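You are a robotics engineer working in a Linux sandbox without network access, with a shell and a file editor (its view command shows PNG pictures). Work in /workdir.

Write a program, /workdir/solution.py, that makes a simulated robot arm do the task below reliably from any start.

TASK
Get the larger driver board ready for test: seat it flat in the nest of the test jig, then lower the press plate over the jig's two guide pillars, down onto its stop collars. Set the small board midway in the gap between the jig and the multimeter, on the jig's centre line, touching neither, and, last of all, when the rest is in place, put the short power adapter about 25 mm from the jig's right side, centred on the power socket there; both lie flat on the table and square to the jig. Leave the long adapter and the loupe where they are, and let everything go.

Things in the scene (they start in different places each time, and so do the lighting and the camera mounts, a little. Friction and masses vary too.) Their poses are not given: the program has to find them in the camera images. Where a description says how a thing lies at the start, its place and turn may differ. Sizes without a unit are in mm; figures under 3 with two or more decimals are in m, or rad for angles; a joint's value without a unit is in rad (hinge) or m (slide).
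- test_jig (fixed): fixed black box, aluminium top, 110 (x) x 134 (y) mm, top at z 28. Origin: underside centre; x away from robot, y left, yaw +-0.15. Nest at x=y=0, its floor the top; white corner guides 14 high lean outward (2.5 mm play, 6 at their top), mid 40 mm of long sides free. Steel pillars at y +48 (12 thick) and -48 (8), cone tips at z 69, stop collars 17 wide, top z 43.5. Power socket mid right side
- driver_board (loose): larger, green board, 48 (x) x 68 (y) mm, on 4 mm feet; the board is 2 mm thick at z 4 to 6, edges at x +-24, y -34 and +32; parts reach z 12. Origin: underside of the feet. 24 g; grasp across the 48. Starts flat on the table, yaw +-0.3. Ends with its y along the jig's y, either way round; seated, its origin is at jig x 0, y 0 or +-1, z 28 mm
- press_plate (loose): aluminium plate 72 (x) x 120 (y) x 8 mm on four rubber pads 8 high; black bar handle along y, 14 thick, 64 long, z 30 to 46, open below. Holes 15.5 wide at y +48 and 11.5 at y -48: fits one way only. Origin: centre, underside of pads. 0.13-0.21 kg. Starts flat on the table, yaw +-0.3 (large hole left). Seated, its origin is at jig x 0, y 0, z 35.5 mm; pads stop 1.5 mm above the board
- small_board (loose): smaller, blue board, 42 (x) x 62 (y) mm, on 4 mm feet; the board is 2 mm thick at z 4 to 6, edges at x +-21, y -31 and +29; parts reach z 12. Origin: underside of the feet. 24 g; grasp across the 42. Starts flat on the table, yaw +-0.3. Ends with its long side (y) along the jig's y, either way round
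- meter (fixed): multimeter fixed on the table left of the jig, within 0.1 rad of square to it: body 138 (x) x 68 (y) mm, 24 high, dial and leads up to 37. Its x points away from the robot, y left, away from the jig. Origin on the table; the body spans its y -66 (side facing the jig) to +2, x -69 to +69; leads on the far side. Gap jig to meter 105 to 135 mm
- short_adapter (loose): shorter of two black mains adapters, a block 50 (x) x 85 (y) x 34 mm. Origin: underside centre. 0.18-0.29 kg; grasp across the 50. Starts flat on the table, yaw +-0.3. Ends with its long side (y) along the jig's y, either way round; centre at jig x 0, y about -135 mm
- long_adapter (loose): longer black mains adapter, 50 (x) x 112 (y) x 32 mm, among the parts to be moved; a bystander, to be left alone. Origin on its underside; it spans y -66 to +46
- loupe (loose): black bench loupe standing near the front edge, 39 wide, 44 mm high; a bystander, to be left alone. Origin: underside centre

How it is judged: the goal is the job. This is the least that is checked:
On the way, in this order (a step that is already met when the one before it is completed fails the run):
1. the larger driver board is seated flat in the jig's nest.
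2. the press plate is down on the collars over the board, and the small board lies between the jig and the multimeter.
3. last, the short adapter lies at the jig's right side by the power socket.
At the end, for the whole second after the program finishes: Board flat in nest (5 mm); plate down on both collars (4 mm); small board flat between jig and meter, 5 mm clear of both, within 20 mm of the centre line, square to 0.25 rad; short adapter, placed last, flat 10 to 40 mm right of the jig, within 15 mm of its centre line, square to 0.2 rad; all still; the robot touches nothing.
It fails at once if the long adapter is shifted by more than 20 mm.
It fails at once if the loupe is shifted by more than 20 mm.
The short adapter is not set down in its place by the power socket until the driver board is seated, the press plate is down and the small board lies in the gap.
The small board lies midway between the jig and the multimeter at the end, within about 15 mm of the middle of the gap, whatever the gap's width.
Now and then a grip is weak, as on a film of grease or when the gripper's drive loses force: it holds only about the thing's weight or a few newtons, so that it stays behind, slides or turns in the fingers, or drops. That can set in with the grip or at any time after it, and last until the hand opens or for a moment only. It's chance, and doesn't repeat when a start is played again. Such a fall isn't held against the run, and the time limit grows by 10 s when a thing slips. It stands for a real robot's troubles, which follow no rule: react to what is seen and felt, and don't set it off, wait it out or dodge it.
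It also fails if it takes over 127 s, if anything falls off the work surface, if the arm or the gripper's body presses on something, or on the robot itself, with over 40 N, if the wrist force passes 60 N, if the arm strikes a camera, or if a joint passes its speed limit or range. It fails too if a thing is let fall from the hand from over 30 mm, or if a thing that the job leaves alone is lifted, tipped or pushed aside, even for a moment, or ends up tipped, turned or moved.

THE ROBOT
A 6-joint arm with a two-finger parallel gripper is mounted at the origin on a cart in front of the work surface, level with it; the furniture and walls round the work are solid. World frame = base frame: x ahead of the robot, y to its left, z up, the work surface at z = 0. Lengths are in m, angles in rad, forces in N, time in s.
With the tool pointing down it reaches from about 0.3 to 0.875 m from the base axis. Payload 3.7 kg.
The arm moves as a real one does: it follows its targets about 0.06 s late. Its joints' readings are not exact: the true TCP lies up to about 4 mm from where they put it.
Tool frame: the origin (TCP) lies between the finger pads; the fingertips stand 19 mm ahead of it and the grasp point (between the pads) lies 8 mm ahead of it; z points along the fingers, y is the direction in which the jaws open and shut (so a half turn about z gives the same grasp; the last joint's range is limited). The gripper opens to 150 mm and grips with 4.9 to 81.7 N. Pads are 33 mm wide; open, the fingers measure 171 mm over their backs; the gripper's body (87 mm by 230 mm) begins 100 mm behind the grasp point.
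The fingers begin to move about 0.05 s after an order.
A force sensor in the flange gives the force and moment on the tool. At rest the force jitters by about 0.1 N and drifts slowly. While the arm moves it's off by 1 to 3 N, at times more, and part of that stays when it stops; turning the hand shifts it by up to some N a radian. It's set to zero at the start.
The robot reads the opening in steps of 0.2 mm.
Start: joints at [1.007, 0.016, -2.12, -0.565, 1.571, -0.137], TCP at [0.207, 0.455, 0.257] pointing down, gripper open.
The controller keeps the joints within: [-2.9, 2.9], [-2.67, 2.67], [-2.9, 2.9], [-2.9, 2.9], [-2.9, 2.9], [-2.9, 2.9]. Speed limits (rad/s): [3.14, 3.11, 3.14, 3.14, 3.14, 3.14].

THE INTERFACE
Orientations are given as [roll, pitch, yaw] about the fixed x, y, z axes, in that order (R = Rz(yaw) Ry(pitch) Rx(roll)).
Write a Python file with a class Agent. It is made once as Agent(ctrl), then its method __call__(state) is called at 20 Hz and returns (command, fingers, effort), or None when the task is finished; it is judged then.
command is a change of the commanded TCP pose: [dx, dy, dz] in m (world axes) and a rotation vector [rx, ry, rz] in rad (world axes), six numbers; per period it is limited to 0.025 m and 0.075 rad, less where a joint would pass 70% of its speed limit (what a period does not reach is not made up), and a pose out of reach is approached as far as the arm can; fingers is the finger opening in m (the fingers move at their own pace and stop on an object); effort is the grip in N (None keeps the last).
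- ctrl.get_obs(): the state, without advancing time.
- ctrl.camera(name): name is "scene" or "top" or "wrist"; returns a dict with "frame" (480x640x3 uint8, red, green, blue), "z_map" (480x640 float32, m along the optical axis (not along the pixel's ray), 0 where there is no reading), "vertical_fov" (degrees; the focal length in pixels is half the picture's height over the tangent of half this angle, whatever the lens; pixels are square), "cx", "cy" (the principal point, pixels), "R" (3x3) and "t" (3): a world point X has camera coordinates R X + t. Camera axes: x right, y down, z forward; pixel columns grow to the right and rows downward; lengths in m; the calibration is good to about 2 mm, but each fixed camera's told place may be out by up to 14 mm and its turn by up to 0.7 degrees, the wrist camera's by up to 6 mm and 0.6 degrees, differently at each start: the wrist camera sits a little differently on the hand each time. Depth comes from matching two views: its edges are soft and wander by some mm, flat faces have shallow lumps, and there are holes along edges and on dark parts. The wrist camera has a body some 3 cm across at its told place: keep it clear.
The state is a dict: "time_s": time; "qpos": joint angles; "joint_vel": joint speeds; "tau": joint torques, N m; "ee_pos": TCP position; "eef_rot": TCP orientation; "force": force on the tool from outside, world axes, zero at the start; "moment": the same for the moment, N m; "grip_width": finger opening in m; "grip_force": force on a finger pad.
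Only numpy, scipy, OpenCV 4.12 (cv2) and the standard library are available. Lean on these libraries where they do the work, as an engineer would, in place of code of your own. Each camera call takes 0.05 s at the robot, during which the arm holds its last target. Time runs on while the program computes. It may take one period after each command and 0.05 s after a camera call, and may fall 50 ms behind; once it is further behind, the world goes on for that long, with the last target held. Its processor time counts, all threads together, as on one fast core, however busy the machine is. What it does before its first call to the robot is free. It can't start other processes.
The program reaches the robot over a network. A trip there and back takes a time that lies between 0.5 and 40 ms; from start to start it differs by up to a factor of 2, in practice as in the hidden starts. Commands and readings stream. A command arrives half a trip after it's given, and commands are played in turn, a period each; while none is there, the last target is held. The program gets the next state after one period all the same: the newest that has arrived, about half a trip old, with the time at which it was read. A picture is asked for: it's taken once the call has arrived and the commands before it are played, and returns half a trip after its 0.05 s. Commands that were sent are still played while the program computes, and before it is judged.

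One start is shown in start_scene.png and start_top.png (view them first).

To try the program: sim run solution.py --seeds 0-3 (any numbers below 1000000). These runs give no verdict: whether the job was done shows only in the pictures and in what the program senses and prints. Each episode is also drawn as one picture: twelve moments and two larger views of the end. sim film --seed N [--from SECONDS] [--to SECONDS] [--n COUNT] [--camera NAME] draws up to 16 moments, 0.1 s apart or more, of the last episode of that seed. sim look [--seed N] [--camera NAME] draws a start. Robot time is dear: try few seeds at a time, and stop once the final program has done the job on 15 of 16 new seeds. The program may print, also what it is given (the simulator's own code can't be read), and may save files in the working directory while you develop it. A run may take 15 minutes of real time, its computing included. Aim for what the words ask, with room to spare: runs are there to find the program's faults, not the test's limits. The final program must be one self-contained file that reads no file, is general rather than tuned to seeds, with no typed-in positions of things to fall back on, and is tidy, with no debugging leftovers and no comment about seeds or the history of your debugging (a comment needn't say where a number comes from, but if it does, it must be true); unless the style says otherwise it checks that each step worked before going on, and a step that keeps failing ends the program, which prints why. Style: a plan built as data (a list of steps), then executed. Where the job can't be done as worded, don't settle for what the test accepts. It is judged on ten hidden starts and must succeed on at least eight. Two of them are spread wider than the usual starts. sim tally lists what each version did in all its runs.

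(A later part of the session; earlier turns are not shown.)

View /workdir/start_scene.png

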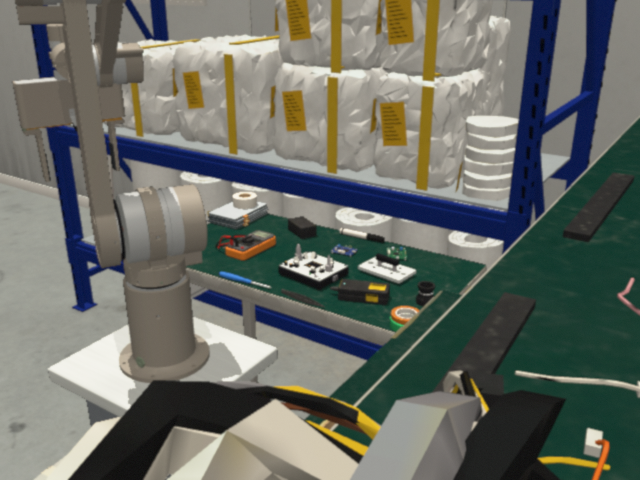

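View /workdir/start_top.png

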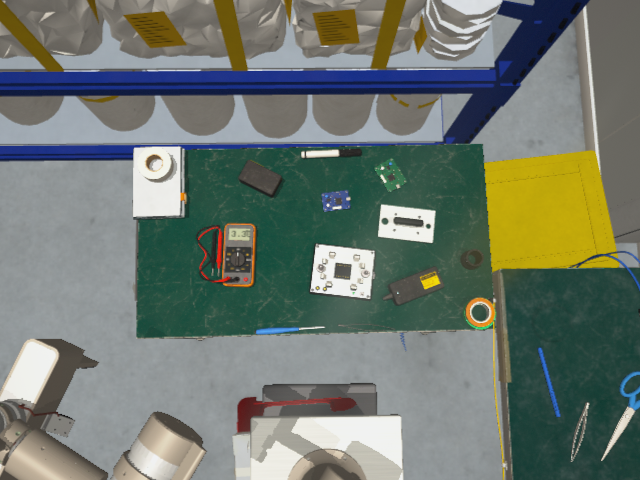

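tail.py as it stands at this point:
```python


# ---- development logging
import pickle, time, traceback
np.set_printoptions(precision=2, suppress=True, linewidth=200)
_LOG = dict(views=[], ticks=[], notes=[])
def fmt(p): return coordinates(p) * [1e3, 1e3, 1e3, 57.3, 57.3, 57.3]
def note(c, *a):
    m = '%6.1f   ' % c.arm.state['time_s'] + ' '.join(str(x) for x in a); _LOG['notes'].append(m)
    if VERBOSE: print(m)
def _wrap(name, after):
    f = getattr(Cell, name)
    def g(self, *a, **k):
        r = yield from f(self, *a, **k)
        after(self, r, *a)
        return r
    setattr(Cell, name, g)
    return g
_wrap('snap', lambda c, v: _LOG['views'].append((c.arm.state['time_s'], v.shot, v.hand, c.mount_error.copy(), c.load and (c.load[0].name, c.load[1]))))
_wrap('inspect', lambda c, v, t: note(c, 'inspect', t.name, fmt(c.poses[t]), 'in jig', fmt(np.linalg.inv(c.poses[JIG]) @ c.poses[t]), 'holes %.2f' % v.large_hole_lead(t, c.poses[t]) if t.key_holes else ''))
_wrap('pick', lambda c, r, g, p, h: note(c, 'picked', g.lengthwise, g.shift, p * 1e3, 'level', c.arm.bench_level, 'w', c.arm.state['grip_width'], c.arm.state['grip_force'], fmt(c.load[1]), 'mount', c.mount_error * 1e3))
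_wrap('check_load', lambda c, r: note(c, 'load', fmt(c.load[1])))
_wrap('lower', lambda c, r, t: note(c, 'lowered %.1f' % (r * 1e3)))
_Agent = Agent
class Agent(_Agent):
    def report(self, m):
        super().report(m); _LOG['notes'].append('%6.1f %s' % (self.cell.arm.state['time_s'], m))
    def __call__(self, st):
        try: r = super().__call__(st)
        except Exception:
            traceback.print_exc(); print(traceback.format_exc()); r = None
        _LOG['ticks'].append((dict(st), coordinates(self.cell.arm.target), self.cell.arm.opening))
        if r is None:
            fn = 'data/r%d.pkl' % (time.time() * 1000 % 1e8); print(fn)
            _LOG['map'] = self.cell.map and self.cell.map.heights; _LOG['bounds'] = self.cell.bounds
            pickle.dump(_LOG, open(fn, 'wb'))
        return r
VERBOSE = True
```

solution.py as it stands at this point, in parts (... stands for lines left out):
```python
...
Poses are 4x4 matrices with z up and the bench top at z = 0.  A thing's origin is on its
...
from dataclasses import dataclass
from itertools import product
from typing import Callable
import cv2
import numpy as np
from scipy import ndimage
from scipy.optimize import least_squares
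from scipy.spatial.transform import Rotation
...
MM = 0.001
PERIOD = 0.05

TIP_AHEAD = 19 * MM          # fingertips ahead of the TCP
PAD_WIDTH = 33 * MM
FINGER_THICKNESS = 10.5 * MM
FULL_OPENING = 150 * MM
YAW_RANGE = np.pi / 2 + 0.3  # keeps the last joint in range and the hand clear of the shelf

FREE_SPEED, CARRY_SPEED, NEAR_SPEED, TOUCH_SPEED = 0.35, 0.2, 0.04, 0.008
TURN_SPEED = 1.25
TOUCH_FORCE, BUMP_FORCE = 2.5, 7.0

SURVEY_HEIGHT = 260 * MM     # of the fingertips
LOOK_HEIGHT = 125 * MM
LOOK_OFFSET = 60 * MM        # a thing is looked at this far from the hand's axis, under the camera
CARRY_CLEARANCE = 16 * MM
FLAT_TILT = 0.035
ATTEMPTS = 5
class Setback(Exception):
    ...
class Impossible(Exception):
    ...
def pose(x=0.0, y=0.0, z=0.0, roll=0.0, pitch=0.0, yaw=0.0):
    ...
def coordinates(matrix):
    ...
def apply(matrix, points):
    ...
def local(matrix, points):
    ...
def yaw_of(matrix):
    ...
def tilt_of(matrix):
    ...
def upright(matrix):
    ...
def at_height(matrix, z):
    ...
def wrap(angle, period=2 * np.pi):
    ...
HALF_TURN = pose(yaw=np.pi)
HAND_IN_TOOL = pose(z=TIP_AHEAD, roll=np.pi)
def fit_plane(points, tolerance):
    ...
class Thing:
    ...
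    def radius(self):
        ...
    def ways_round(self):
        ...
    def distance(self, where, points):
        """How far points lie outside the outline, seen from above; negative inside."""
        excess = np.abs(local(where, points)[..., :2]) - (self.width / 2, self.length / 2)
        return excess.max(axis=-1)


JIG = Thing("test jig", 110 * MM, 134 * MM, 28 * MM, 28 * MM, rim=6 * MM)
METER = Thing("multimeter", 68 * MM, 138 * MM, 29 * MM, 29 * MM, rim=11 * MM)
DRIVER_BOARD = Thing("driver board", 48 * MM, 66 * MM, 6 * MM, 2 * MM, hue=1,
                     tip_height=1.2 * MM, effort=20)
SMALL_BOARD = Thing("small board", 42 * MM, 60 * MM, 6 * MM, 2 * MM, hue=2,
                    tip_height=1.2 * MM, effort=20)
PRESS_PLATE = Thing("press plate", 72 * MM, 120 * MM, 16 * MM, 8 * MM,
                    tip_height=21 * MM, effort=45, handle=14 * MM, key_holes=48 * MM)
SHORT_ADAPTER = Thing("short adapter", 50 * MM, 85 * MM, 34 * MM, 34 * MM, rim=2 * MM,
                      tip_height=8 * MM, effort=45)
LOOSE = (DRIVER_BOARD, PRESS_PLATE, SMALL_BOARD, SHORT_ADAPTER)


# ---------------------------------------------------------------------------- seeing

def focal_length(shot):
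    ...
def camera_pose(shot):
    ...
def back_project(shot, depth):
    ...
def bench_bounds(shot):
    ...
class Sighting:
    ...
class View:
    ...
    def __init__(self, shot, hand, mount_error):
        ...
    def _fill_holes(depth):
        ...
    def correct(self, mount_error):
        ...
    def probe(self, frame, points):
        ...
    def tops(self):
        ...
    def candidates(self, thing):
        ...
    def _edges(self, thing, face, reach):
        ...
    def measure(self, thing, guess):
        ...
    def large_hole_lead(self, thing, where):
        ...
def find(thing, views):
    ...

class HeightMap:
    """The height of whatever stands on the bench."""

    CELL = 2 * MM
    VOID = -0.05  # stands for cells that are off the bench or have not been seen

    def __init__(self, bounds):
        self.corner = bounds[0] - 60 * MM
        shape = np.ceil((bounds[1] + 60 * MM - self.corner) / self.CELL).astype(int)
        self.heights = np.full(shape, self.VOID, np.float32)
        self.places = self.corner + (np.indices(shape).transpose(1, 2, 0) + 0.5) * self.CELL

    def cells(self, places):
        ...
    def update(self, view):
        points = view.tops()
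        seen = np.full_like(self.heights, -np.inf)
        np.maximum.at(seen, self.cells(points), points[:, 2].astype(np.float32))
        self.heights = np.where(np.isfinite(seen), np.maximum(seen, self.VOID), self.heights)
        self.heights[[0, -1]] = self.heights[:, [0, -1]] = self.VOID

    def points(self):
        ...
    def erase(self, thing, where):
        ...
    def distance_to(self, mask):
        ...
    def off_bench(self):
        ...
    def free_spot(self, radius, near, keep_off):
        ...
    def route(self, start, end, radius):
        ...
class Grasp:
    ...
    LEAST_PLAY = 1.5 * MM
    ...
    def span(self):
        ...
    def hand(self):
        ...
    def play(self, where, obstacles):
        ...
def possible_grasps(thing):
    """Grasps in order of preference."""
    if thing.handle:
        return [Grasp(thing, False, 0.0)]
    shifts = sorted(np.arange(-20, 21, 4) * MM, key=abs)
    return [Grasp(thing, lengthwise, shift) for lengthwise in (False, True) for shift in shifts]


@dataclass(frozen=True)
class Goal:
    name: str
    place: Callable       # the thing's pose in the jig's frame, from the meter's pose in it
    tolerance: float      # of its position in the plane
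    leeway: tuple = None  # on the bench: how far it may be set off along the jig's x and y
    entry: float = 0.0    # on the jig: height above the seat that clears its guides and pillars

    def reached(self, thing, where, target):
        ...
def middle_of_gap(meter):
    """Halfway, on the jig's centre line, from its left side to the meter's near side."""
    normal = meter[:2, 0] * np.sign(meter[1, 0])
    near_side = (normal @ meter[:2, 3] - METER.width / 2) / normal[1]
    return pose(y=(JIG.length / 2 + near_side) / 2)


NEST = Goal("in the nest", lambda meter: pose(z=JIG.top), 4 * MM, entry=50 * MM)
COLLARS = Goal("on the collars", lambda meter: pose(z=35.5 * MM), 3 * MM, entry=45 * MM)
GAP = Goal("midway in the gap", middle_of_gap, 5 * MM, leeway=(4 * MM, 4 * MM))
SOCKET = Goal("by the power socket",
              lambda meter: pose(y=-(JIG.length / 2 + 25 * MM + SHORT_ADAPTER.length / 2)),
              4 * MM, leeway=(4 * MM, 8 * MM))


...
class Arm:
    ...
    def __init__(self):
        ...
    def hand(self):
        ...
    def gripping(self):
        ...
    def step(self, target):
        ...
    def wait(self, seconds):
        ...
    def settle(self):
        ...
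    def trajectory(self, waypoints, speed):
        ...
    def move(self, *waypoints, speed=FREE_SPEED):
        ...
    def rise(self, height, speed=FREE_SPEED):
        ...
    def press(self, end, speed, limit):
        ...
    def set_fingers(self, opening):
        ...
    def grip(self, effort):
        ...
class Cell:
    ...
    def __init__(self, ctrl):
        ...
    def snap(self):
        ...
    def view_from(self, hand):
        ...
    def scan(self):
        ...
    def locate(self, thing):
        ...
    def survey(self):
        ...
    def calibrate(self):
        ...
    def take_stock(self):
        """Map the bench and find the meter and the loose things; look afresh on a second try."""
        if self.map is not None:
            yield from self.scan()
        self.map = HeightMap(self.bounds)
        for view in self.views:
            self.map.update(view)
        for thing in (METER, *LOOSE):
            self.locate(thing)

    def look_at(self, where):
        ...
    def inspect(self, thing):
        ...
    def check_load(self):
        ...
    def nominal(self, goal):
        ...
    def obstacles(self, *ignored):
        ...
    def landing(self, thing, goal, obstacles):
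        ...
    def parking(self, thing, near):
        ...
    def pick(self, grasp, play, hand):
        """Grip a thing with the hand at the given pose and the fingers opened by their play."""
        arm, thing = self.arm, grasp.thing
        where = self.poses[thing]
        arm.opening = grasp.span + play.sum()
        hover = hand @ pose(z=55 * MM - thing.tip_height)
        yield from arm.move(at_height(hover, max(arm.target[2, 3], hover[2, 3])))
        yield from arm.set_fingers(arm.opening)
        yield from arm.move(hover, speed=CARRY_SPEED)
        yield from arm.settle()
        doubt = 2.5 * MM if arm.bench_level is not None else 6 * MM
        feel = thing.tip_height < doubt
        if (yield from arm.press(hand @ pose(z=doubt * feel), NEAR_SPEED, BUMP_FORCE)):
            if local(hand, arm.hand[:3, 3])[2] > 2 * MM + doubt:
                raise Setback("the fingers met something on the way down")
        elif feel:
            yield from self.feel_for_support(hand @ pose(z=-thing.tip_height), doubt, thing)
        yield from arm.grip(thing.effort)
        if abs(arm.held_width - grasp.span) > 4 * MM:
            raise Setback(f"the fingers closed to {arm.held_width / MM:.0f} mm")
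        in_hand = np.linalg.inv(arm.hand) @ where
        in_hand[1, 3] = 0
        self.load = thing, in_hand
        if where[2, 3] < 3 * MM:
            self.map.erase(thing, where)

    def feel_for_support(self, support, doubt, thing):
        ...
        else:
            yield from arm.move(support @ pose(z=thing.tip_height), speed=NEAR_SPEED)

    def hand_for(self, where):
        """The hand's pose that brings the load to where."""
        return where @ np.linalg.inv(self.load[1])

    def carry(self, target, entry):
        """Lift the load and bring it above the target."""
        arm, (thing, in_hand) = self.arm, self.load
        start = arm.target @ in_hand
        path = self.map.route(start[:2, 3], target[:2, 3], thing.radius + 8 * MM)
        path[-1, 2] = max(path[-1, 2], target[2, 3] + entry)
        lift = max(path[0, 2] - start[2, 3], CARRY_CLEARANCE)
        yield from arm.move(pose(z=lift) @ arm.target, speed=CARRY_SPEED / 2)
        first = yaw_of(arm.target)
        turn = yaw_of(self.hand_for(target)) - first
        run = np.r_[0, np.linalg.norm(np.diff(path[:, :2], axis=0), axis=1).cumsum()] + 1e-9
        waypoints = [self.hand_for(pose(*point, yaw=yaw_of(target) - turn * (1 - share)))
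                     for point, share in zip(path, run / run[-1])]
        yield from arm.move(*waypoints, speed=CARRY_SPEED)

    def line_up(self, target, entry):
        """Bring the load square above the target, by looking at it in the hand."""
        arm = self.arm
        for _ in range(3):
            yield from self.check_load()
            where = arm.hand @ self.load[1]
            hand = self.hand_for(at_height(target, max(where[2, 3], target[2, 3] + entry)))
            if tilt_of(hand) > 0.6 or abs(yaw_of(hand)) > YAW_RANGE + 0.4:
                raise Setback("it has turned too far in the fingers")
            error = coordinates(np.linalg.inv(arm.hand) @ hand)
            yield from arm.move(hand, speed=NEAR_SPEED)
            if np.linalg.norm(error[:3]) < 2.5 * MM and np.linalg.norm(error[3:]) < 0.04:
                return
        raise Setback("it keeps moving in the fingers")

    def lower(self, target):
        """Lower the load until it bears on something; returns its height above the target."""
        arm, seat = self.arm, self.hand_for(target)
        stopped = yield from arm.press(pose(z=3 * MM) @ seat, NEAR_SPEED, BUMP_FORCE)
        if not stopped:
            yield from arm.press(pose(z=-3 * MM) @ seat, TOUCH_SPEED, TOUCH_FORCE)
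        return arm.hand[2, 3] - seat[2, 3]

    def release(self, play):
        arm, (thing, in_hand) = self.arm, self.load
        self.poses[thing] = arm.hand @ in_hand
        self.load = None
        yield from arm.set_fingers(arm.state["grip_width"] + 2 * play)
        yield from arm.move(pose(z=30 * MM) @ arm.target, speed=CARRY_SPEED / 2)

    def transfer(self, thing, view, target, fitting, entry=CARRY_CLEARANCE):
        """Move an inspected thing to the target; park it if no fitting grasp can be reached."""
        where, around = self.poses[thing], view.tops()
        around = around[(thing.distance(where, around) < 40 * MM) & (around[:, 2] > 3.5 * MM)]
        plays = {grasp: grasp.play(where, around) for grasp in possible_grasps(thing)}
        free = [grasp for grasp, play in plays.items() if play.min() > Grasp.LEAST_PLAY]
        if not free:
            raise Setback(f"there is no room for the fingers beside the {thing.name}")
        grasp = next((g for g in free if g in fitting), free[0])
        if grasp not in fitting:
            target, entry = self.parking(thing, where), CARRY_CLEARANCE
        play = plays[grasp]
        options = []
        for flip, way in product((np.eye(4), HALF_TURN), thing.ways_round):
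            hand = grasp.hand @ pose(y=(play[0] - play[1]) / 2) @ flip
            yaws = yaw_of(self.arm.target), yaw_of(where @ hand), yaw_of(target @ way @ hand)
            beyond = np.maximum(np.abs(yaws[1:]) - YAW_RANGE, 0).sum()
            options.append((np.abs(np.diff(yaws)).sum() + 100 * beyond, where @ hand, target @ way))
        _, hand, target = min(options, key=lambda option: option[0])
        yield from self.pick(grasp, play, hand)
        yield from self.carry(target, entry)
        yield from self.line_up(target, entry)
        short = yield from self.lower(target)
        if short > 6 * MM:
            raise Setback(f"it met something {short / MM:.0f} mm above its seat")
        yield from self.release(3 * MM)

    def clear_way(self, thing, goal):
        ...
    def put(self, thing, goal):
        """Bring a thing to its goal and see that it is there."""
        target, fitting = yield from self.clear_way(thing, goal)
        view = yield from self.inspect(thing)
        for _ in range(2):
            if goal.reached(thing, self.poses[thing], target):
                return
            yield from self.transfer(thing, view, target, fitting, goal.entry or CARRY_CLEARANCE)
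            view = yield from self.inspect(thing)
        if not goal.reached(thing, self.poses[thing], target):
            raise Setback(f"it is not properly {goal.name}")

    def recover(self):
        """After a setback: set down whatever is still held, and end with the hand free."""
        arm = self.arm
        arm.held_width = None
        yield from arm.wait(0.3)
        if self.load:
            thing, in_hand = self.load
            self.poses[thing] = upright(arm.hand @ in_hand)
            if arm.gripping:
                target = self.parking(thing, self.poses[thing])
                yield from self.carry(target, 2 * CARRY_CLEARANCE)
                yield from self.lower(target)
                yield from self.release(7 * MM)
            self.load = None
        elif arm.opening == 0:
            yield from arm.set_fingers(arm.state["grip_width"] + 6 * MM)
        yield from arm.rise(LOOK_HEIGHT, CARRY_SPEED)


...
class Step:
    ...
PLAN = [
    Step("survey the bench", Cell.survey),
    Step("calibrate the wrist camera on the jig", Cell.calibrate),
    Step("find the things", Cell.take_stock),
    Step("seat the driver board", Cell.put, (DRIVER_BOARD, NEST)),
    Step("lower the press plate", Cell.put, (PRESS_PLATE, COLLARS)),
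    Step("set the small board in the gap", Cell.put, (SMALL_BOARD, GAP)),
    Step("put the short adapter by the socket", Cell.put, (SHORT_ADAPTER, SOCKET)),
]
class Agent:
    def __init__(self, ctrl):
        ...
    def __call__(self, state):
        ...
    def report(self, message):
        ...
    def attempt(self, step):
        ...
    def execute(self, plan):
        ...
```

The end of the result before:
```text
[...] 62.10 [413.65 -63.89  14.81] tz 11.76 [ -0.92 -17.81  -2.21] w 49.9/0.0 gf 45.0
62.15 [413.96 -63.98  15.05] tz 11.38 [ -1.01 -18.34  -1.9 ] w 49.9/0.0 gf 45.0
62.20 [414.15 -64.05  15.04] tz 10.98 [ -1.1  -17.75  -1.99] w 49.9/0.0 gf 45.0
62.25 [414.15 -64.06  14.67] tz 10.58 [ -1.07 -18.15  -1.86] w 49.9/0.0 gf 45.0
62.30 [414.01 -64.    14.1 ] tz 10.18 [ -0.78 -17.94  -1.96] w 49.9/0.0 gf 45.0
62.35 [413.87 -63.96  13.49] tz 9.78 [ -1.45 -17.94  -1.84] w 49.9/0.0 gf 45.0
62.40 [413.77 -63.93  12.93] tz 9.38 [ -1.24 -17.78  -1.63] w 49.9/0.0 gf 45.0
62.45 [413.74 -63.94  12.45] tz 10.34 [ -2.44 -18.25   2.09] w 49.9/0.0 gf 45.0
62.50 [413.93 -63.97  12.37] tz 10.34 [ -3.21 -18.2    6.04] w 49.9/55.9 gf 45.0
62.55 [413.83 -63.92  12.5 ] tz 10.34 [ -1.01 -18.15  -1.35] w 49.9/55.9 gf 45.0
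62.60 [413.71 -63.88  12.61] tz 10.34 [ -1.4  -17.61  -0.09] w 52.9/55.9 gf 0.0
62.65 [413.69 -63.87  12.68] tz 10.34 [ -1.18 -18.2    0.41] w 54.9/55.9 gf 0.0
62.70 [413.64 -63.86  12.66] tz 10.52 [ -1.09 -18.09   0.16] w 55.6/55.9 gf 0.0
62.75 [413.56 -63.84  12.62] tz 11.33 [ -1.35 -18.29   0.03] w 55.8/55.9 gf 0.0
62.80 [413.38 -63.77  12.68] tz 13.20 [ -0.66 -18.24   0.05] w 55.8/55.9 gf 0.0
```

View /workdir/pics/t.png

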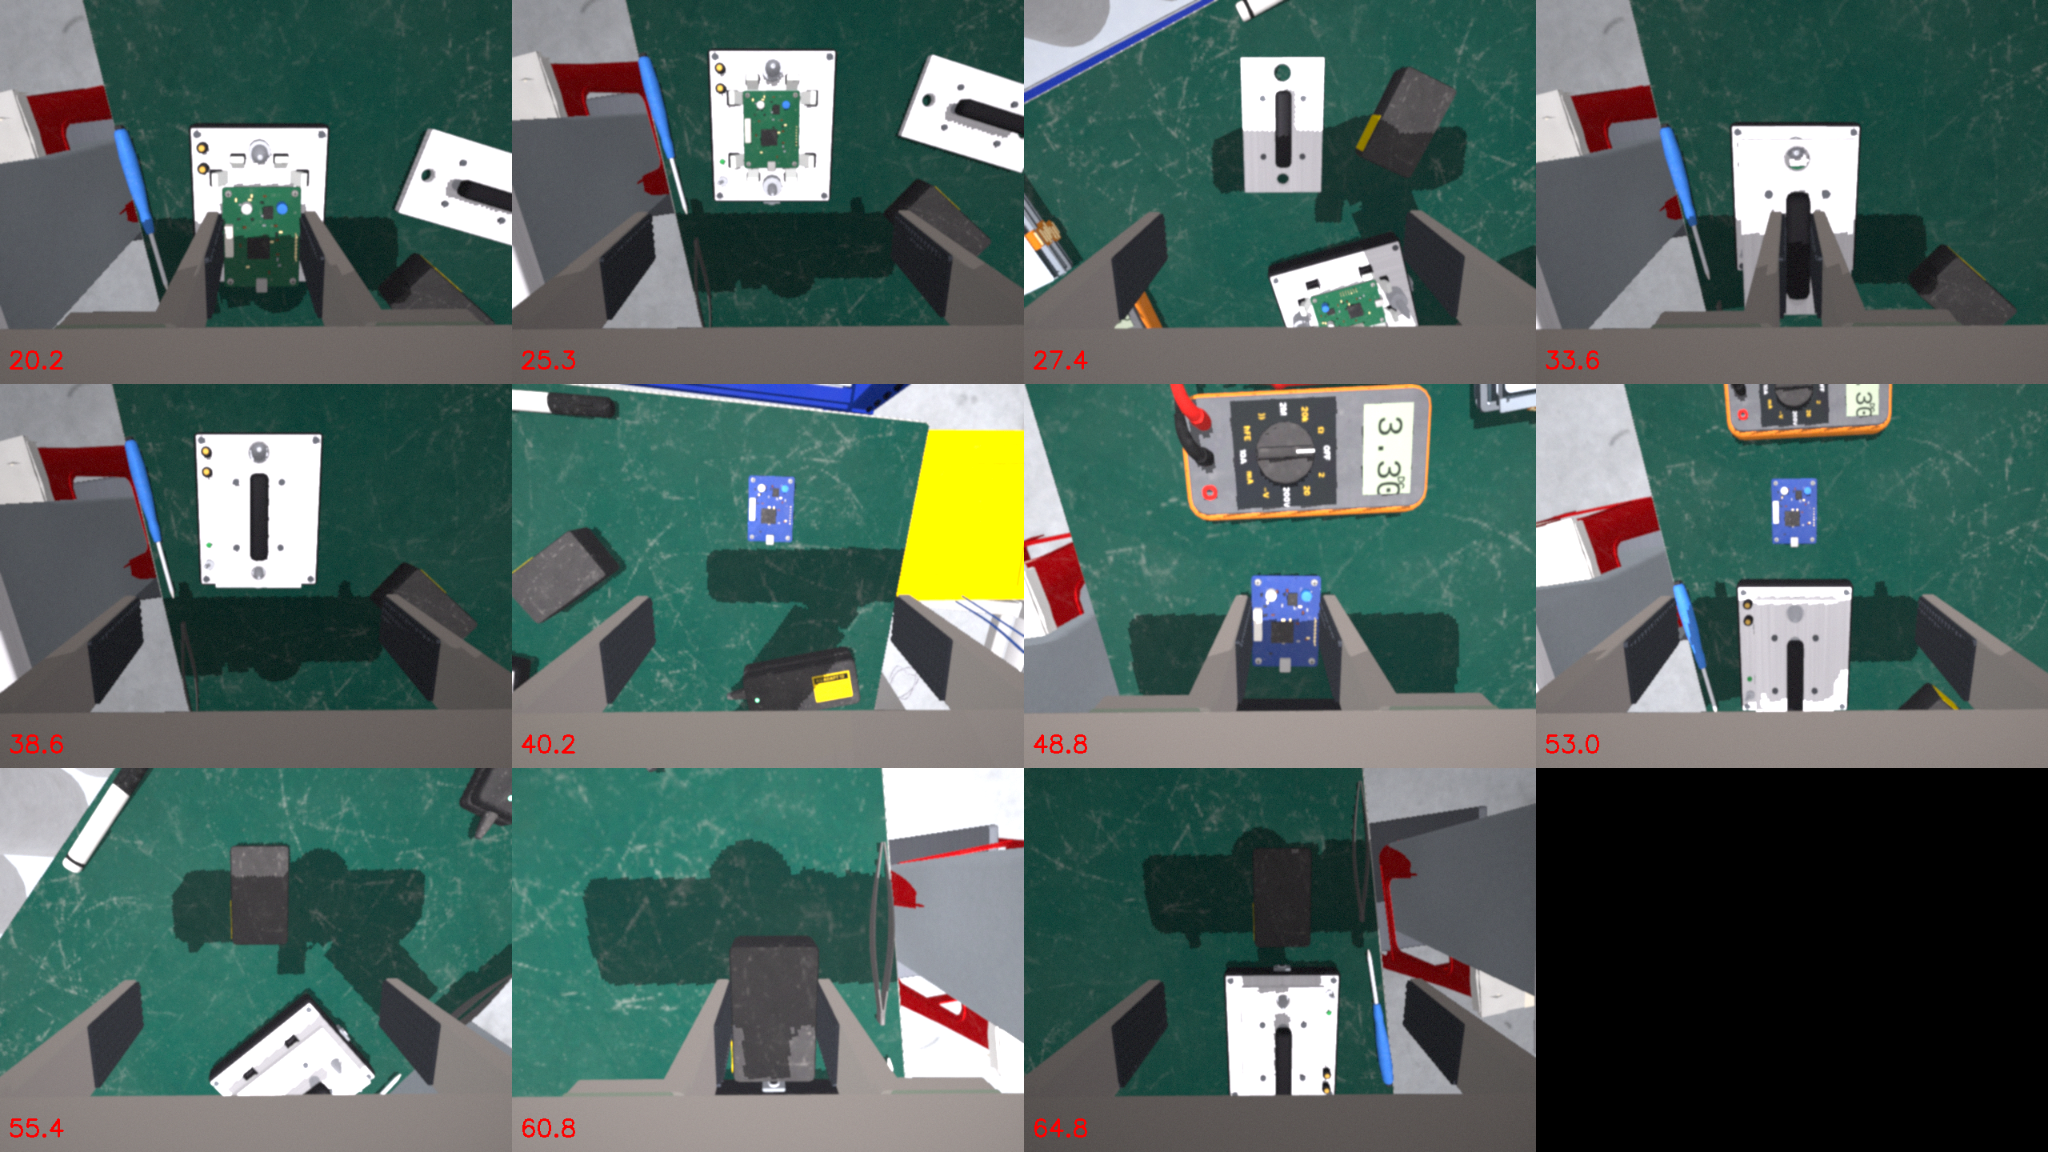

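```bash
cd /workdir; python3 - <<'E'
s=open('solution.py').read()
def rep(a,b,n=1):
    global s
    assert s.count(a)>=1,a
    s=s.replace(a,b)
rep('''FREE_SPEED, CARRY_SPEED, NEAR_SPEED, TOUCH_SPEED = 0.35, 0.2, 0.04, 0.008
TURN_SPEED = 1.25
''','''FREE_SPEED, CARRY_SPEED, NEAR_SPEED = 0.35, 0.2, 0.06
TIGHT_SPEED = 0.016          # where something solid may be met
TOUCH_SPEED = 0.008          # where it will be met
TURN_SPEED = 1.25
''')
rep('effort=45, handle','effort=30, handle'); rep('tip_height=8 * MM, effort=45','tip_height=8 * MM, effort=35')
rep('''LOOSE = (''','''PILLARS = np.array([[0, 48, 69], [0, -48, 69]]) * MM  # their tips, in the jig's frame
LOOSE = (''')
rep('''    def __init__(self, bounds):
''','''    def __init__(self, bounds, spikes):
        """spikes are the tips of things too thin for the depth picture to show in full."""
        self.spikes = spikes
''')
rep('''        self.heights[[0, -1]] = self''','''        self.heights[self.cells(self.spikes)] = self.spikes[:, 2]
        self.heights[[0, -1]] = self''')
rep('HeightMap(self.bounds)','HeightMap(self.bounds, apply(self.poses[JIG], PILLARS))')
rep('''    entry: float = 0.0    # on the jig: height above the seat that clears its guides and pillars
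''','''    entry: float = 0.0    # on the jig: height above the seat at which guides or pillars begin
''')
rep('entry=50 * MM','entry=14 * MM');rep('entry=45 * MM','entry=26 * MM')
rep('''        if (yield from arm.press(hand @ pose(z=doubt * feel), NEAR_SPEED, BUMP_FORCE)):''','''        speed = NEAR_SPEED if play.min() > 4 * MM and where[2, 3] < 3 * MM else TIGHT_SPEED
        if (yield from arm.press(hand @ pose(z=doubt * feel), speed, BUMP_FORCE)):''')
rep('''    def carry(self, target, entry):''','''    def carry(self, target):''')
rep('''        path[-1, 2] = max(path[-1, 2], target[2, 3] + entry)
''','')
rep('''    def line_up(self, target, entry):
        """Bring the load square above the target, by looking at it in the hand."""''','''    def line_up(self, target, entry):
        """Bring the load square above the target, by looking at it in the hand."""''')
rep('''            hand = self.hand_for(at_height(target, max(where[2, 3], target[2, 3] + entry)))''','''            height = max(where[2, 3], target[2, 3] + entry + 10 * MM)
            hand = self.hand_for(at_height(target, height))''')
rep('''    def lower(self, target):''','''    def lower(self, target, entry):''')
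rep('''        stopped = yield from arm.press(pose(z=3 * MM) @ seat, NEAR_SPEED, BUMP_FORCE)
        if not stopped:
            yield from arm.press(pose(z=-3 * MM) @ seat, TOUCH_SPEED, TOUCH_FORCE)
''','''        stages = [(entry + 3 * MM, NEAR_SPEED, BUMP_FORCE)]
        stages += [(3 * MM, TIGHT_SPEED, BUMP_FORCE)] if entry else []
        for height, speed, limit in stages + [(-3 * MM, TOUCH_SPEED, TOUCH_FORCE)]:
            if (yield from arm.press(pose(z=height) @ seat, speed, limit)):
                break
''')
rep('fitting, entry=CARRY_CLEARANCE):','fitting, entry=0.0):')
rep('self.parking(thing, where), CARRY_CLEARANCE','self.parking(thing, where), 0.0')
rep('''        yield from self.carry(target, entry)
        yield from self.line_up(target, entry)
        short = yield from self.lower(target)
        if short > 6 * MM:
            raise Setback(f"it met something {short / MM:.0f} mm above its seat")
''','''        yield from self.carry(target)
        for _ in range(2):
            yield from self.line_up(target, entry)
            hover = self.arm.target
            short = yield from self.lower(target, entry)
            if short < 4 * MM:
                break
            yield from self.arm.move(hover, speed=NEAR_SPEED)
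        else:
            raise Setback(f"it meets something {short / MM:.0f} mm above its seat")
''')
rep('goal.entry or CARRY_CLEARANCE','goal.entry')
rep('''                yield from self.carry(target, 2 * CARRY_CLEARANCE)
                yield from self.lower(target)
''','''                yield from self.carry(target)
                yield from self.lower(target, CARRY_CLEARANCE)
''')
open('solution.py','w').write(s)
E
sed -i "s/lambda c, r, t: note(c, 'lowered/lambda c, r, *t: note(c, 'lowered/" tail.py
cat solution.py tail.py > dev.py; sim run dev.py --seeds 23,58,13,22
```

```text
seed 23: ran (111.03 s, 0.79 s of it while the program computed)
  peaks (forces smoothed over 0.04 s; joint_speed as a share of its limit): {'wrist_N': 34.96, 'joint_speed': 0.46}
  printed:
       5.7 s  survey the bench: done
      10.4 s  calibrate the wrist camera on the jig: done
      10.4 s  find the things: done
      12.0   inspect driver board [ 395.29 -171.57   -0.26    0.      0.    173.1 ] in jig [ -66.63 -188.16   -0.26    0.      0.   -179.85] 
      16.1   picked False 0.0 [7. 7.] level 0.001951451401236498 w 0.047522999999999996 19.999944269657135 [ -0.26   0.    -1.42   0.03   0.07 -89.96] mount [2.53 1.29]
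      18.3   load [ -0.42   0.44  -1.5    0.04   0.11 -89.8 ]
      21.7   lowered -0.2
      24.0   inspect driver board [484.02   7.22  27.84   0.     0.   172.83] in jig [ -0.59   0.19  27.84   0.     0.   179.91] 
      24.0 s  seat the driver board: done
      25.0   inspect press plate [619.61 -82.15   0.09   0.     0.   -15.74] in jig [144.98 -71.79   0.09   0.     0.    -8.67] holes 0.52
      28.1   picked False 0.0 [7. 7.] level 0.001951451401236498 w 0.013888 29.9920454621315 [ -0.35   0.   -20.51   0.    -0.04  90.04] mount [2.53 1.29]
      30.2   load [  0.16   0.56 -19.8    0.01  -0.01  89.89]
      34.0   lowered 0.2
      36.4   inspect press plate [483.8    7.18  35.6    0.     0.   172.84] in jig [ -0.8    0.13  35.6    0.     0.   179.91] holes 0.16
      40.8   picked False 0.0 [7. 7.] level 0.001951451401236498 w 0.013888 29.983511567115784 [ -0.22   0.   -20.82   0.     0.02 -89.98] mount [2.53 1.29]
      41.3 s  lower the press plate: it slipped in the fingers
      43.3   inspect press plate [483.03   7.05  35.53   0.     0.   172.7 ] in jig [ -1.55  -0.1   35.53   0.     0.   179.78] holes 0.07
      47.8   picked False 0.0 [7. 7.] level 0.001951451401236498 w 0.013888 29.981466829776764 [ -0.29   0.   -20.69   0.     0.03 -89.97] mount [2.53 1.29]
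      51.8   load [ -0.32  -0.26 -20.69   0.01  -0.01 -89.95]
      54.7   lowered 9.7
      56.1   load [ -0.38  -0.34 -20.65  -0.     0.1  -90.06]
      58.8   lowered 10.8
      60.0 s  lower the press plate: it meets something 11 mm above its seat
      65.1   lowered 0.8
      67.8   inspect press plate [614.28 -70.77   0.06   0.     0.   172.9 ] in jig [138.29 -61.16   0.06   0.     0.   179.98] holes 0.47
      70.9   picked False 0.0 [7. 7.] level 0.001951451401236498 w 0.013888 30.000008046627045 [ -0.3    0.   -20.24   0.     0.06  89.98] mount [2.53 1.29]
      74.8   load [ -0.5    0.39 -20.67   0.     0.03  89.83]
      78.8   lowered -0.0
      81.2   inspect press plate [483.98   6.89  35.57   0.     0.    -7.09] in jig [-0.59 -0.13 35.57  0.    0.   -0.01] holes -0.10
      81.2 s  lower the press plate: done
      83.0   inspect short adapter [558.28 129.31   0.03   0.     0.    84.14] in jig [ 58.06 130.5    0.03   0.     0.    91.22] 
      86.2   picked False 0.0 [7. 7.] level 0.001951451401236498 w 0.049909999999999996 34.819865226745605 [ 0.06  0.   -7.21 -0.06 -0.01 90.01] mount [2.53 1.29]
      88.0   load [ 0.57  0.38 -7.54 -0.14 -0.04 90.47]
      90.3   lowered 0.1
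      92.7   inspect short adapter [644.07 199.37   0.01   0.     0.    84.07] in jig [134.57 210.6    0.01   0.     0.    91.14] 
      96.3   inspect small board [ 613.45 -307.2    -0.14    0.      0.      2.46] in jig [ 166.58 -295.89   -0.14    0.      0.      9.54] 
     100.3   picked False 0.0 [7. 7.] level 0.001951451401236498 w 0.041447 19.996571838855743 [ -0.24   0.    -1.51  -0.03  -0.03 -90.01] mount [2.53 1.29]
     104.0   load [  0.22   0.23  -0.72  -0.03  -0.02 -90.29]
     105.9   lowered -0.7
     108.3   inspect small board [501.73 136.38  -0.16   0.     0.    -6.95] in jig [  1.08 130.55  -0.16   0.     0.     0.12] 
     108.3 s  set the small board in the gap: done
     109.6 s  stopped, the job is not done: the short adapter does not fit by the power socket: something that must be left alone is in the way
    data/r22698540.pkl
seed 58: ran (79.66 s, 0.48 s of it while the program computed)
  peaks (forces smoothed over 0.04 s; joint_speed as a share of its limit): {'wrist_N': 15.75, 'joint_speed': 0.44}
  printed:
       5.7 s  survey the bench: done
      10.5 s  calibrate the wrist camera on the jig: done
      10.5 s  find the things: done
      13.6   inspect driver board [578.2   35.45  -0.2    0.     0.   145.51] in jig [ 95.32   8.99  -0.2    0.     0.   150.59] 
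      19.9   picked False -0.004 [4.74 1.74] level 0.0024067999380182692 w 0.047522999999999996 19.99966263771057 [-4.02  0.   -0.7  -0.04  0.07 90.  ] mount [-2.82 -1.64]
      21.6   load [-4.1   0.35 -1.06 -0.04  0.12 90.74]
      23.5   lowered -0.9
      25.8   inspect driver board [655.75   3.99  -0.15   0.     0.   145.13] in jig [175.35 -15.48  -0.15   0.     0.   150.21] 
      29.8   picked False 0.0 [7. 7.] level 0.0024067999380182692 w 0.047522999999999996 19.998098015785217 [-0.14  0.   -1.17 -0.02  0.01 90.  ] mount [-2.82 -1.64]
      31.8   load [-0.33 -0.15 -0.28 -0.01 -0.05 90.37]
      35.2   lowered -0.1
      37.5   inspect driver board [481.75  34.69  27.85   0.     0.   174.78] in jig [ -0.68  -0.3   27.85   0.     0.   179.86] 
      37.5 s  seat the driver board: done
      38.7   inspect press plate [ 628.38 -110.71    0.14    0.      0.    177.69] in jig [ 158.24 -132.15    0.14    0.      0.   -177.26] holes 0.47
      41.8   picked False 0.0 [7. 7.] level 0.0024067999380182692 w 0.013888 29.97199684381485 [ -0.31   0.   -20.27   0.01   0.07  89.99] mount [-2.82 -1.64]
      45.5   load [ -0.67   0.38 -19.44  -0.     0.04  90.19]
      49.4   lowered 0.3
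      51.7   inspect press plate [482.76  34.47  35.64   0.     0.    -4.96] in jig [ 0.35 -0.44 35.64  0.    0.    0.12] holes 0.41
      51.7 s  lower the press plate: done
      53.2   inspect small board [ 550.07 -284.32   -0.12    0.      0.      5.61] in jig [  95.6  -312.02   -0.12    0.      0.     10.69] 
      57.2   picked False 0.0 [7. 7.] level 0.0024067999380182692 w 0.041447 20.000024735927582 [-0.16  0.   -1.08 -0.01 -0.03 90.02] mount [-2.82 -1.64]
      61.1   load [ 0.13  0.41 -0.57  0.02 -0.1  90.67]
      63.5   lowered -0.2
      65.9   inspect small board [493.99 159.5   -0.03   0.     0.    -5.22] in jig [  0.47 125.1   -0.03   0.     0.    -0.14] 
      65.9 s  set the small board in the gap: done
      68.2   inspect short adapter [623.23 166.9    0.08   0.     0.   119.36] in jig [128.54 143.91   0.08   0.     0.   124.44] 
      71.3   picked False 0.0 [7. 7.] level 0.0024067999380182692 w 0.049909999999999996 34.980021715164185 [ 0.11  0.   -7.31 -0.04  0.   90.03] mount [-2.82 -1.64]
      74.2   load [-0.7   0.23 -6.66 -0.05 -0.01 90.19]
      75.9   lowered 0.1
      78.2   inspect short adapter [470.67 -98.09   0.06   0.     0.   174.82] in jig [   0.04 -133.55    0.06    0.      0.    179.9 ] 
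      78.2 s  put the short adapter by the socket: done
      78.2 s  the job is done
    data/r22656224.pkl
seed 13: ran (62.53 s, 0.61 s of it while the program computed)
  peaks (forces smoothed over 0.04 s; joint_speed as a share of its limit): {'wrist_N': 18.59, 'joint_speed': 0.51}
  printed:
       5.6 s  survey the bench: done
      10.4 s  calibrate the wrist camera on the jig: done
      10.4 s  find the things: done
      11.9   inspect driver board [635.09 -61.04  -0.18   0.     0.   173.17] in jig [158.71 -72.49  -0.18   0.     0.   177.59] 
      15.9   picked False 0.0 [7. 7.] level 0.0026651627011852743 w 0.047522999999999996 19.998513758182526 [ -0.36   0.    -0.89   0.     0.03 -89.98] mount [-1.33  4.08]
      18.1   load [ -0.47   0.71  -0.56  -0.02  -0.03 -90.03]
      21.6   lowered -0.6
      23.8   inspect driver board [481.2   23.42  27.71   0.     0.   175.58] in jig [ -1.22  -0.14  27.71   0.     0.   180.01] 
      23.8 s  seat the driver board: done
      26.3   inspect press plate [687.84 118.64  -0.01   0.     0.   -50.23] in jig [197.46 110.72  -0.01   0.     0.   -45.81] holes 0.60
      29.4   picked False 0.0 [7. 7.] level 0.0026651627011852743 w 0.013888 29.996723234653473 [ -0.01   0.   -20.46   0.02  -0.01 -90.  ] mount [-1.33  4.08]
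      31.7   load [ -0.1   -0.36 -19.87   0.01   0.03 -89.99]
      35.6   lowered -0.3
      38.0   inspect press plate [482.4   23.97  35.4    0.     0.    -4.59] in jig [-0.07  0.49 35.4   0.    0.   -0.16] holes 0.29
      38.0 s  lower the press plate: done
      39.3   inspect small board [663.36 218.3   -0.13   0.     0.   132.95] in jig [165.37 208.2   -0.13   0.     0.   137.37] 
      43.4   picked False 0.0 [7. 7.] level 0.0026651627011852743 w 0.041447 19.96454358100891 [-0.03  0.   -0.66 -0.02  0.01 90.  ] mount [-1.33  4.08]
      45.3   load [-0.97  0.77  0.14  0.01 -0.01 90.36]
      47.1   lowered -0.3
      49.5   inspect small board [493.58 155.59  -0.12   0.     0.   175.49] in jig [  0.93 132.59  -0.12   0.     0.   179.91] 
      49.5 s  set the small board in the gap: done
      51.4   inspect short adapter [ 605.07 -296.27   -0.13    0.      0.    169.62] in jig [ 146.93 -309.33   -0.13    0.      0.    174.04] 
      54.5   picked False 0.0 [7. 7.] level 0.0026651627011852743 w 0.049909999999999996 34.925939440727234 [-0.22  0.   -7.37  0.01  0.05 90.  ] mount [-1.33  4.08]
      57.1   load [-0.9   0.67 -6.71  0.    0.04 89.38]
      58.8   lowered -0.2
      61.1   inspect short adapter [ 472.85 -110.4    -0.12    0.      0.    175.73] in jig [   0.77 -134.21   -0.12    0.      0.   -179.87] 
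      61.1 s  put the short adapter by the socket: done
      61.1 s  the job is done
    data/r22646128.pkl
seed 22: ran (63.77 s, 0.57 s of it while the program computed)
  peaks (forces smoothed over 0.04 s; joint_speed as a share of its limit): {'wrist_N': 14.6, 'joint_speed': 0.54}
  printed:
       5.6 s  survey the bench: done
      10.2 s  calibrate the wrist camera on the jig: done
      10.2 s  find the things: done
      12.3   inspect driver board [694.69 128.07  -0.26   0.     0.   163.83] in jig [236.92 142.25  -0.26   0.     0.   161.17] 
      16.3   picked False 0.0 [7. 7.] level 0.00304091157807996 w 0.047522999999999996 19.990015625953674 [ -0.3    0.    -0.85  -0.02   0.03 -89.98] mount [0.99 1.26]
      19.5   load [ -0.56   0.68   0.26  -0.03  -0.02 -89.35]
      22.9   lowered -0.3
      25.1   inspect driver board [ 463.84  -24.5    27.76    0.      0.   -177.81] in jig [ -0.76   0.54  27.76   0.     0.   179.56] 
      25.1 s  seat the driver board: done
      27.4   inspect press plate [ 379.53 -200.47    0.03    0.      0.    124.43] in jig [ -93.13 -171.34    0.03    0.      0.    121.78] holes 0.56
      30.5   picked False 0.0 [7. 7.] level 0.00304091157807996 w 0.013888 29.980643391609192 [ -0.17   0.   -20.19  -0.03   0.08  89.97] mount [0.99 1.26]
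      33.3   load [ -0.57   0.27 -20.39  -0.07   0.07  90.26]
      37.2   lowered -0.1
      39.5   inspect press plate [464.9  -25.6   35.48   0.     0.     2.59] in jig [ 0.25 -0.61 35.48  0.    0.   -0.07] holes 0.27
      39.5 s  lower the press plate: done
      40.6   inspect small board [613.13 -78.15  -0.16   0.     0.     5.56] in jig [145.88 -59.97  -0.16   0.     0.     2.91] 
      44.7   picked False 0.0 [7. 7.] level 0.00304091157807996 w 0.041447 19.99913603067398 [-0.3   0.   -0.36 -0.01 -0.03 90.04] mount [0.99 1.26]
      47.3   load [-1.23  0.52  0.26 -0.    0.07 90.28]
      49.0   lowered -0.3
      51.3   inspect small board [458.28 106.13  -0.18   0.     0.     2.41] in jig [ -0.26 131.28  -0.18   0.     0.    -0.25] 
      51.3 s  set the small board in the gap: done
      53.0   inspect short adapter [ 695.26 -190.01    0.05    0.      0.    171.97] in jig [ 222.75 -175.51    0.05    0.      0.    169.31] 
      56.1   picked False 0.0 [7. 7.] level 0.00304091157807996 w 0.049909999999999996 34.97098088264465 [ -0.32   0.    -7.53   0.01   0.02 -89.98] mount [0.99 1.26]
      58.3   load [ -0.04   0.64  -6.68  -0.02  -0.04 -89.7 ]
      60.0   lowered -0.0
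      62.3   inspect short adapter [ 470.88 -159.24   -0.03    0.      0.   -177.52] in jig [   0.03 -134.38   -0.03    0.      0.    179.85] 
      62.3 s  put the short adapter by the socket: done
      62.3 s  the job is done
    data/r22654639.pkl
seed 13 drawn, picture: /workdir/pics/film_9_13.png
seed 22 drawn, picture: /workdir/pics/film_9_22.png
seed 23 drawn, picture: /workdir/pics/film_9_23.png
seed 58 drawn, picture: /workdir/pics/film_9_58.png
4 run
```

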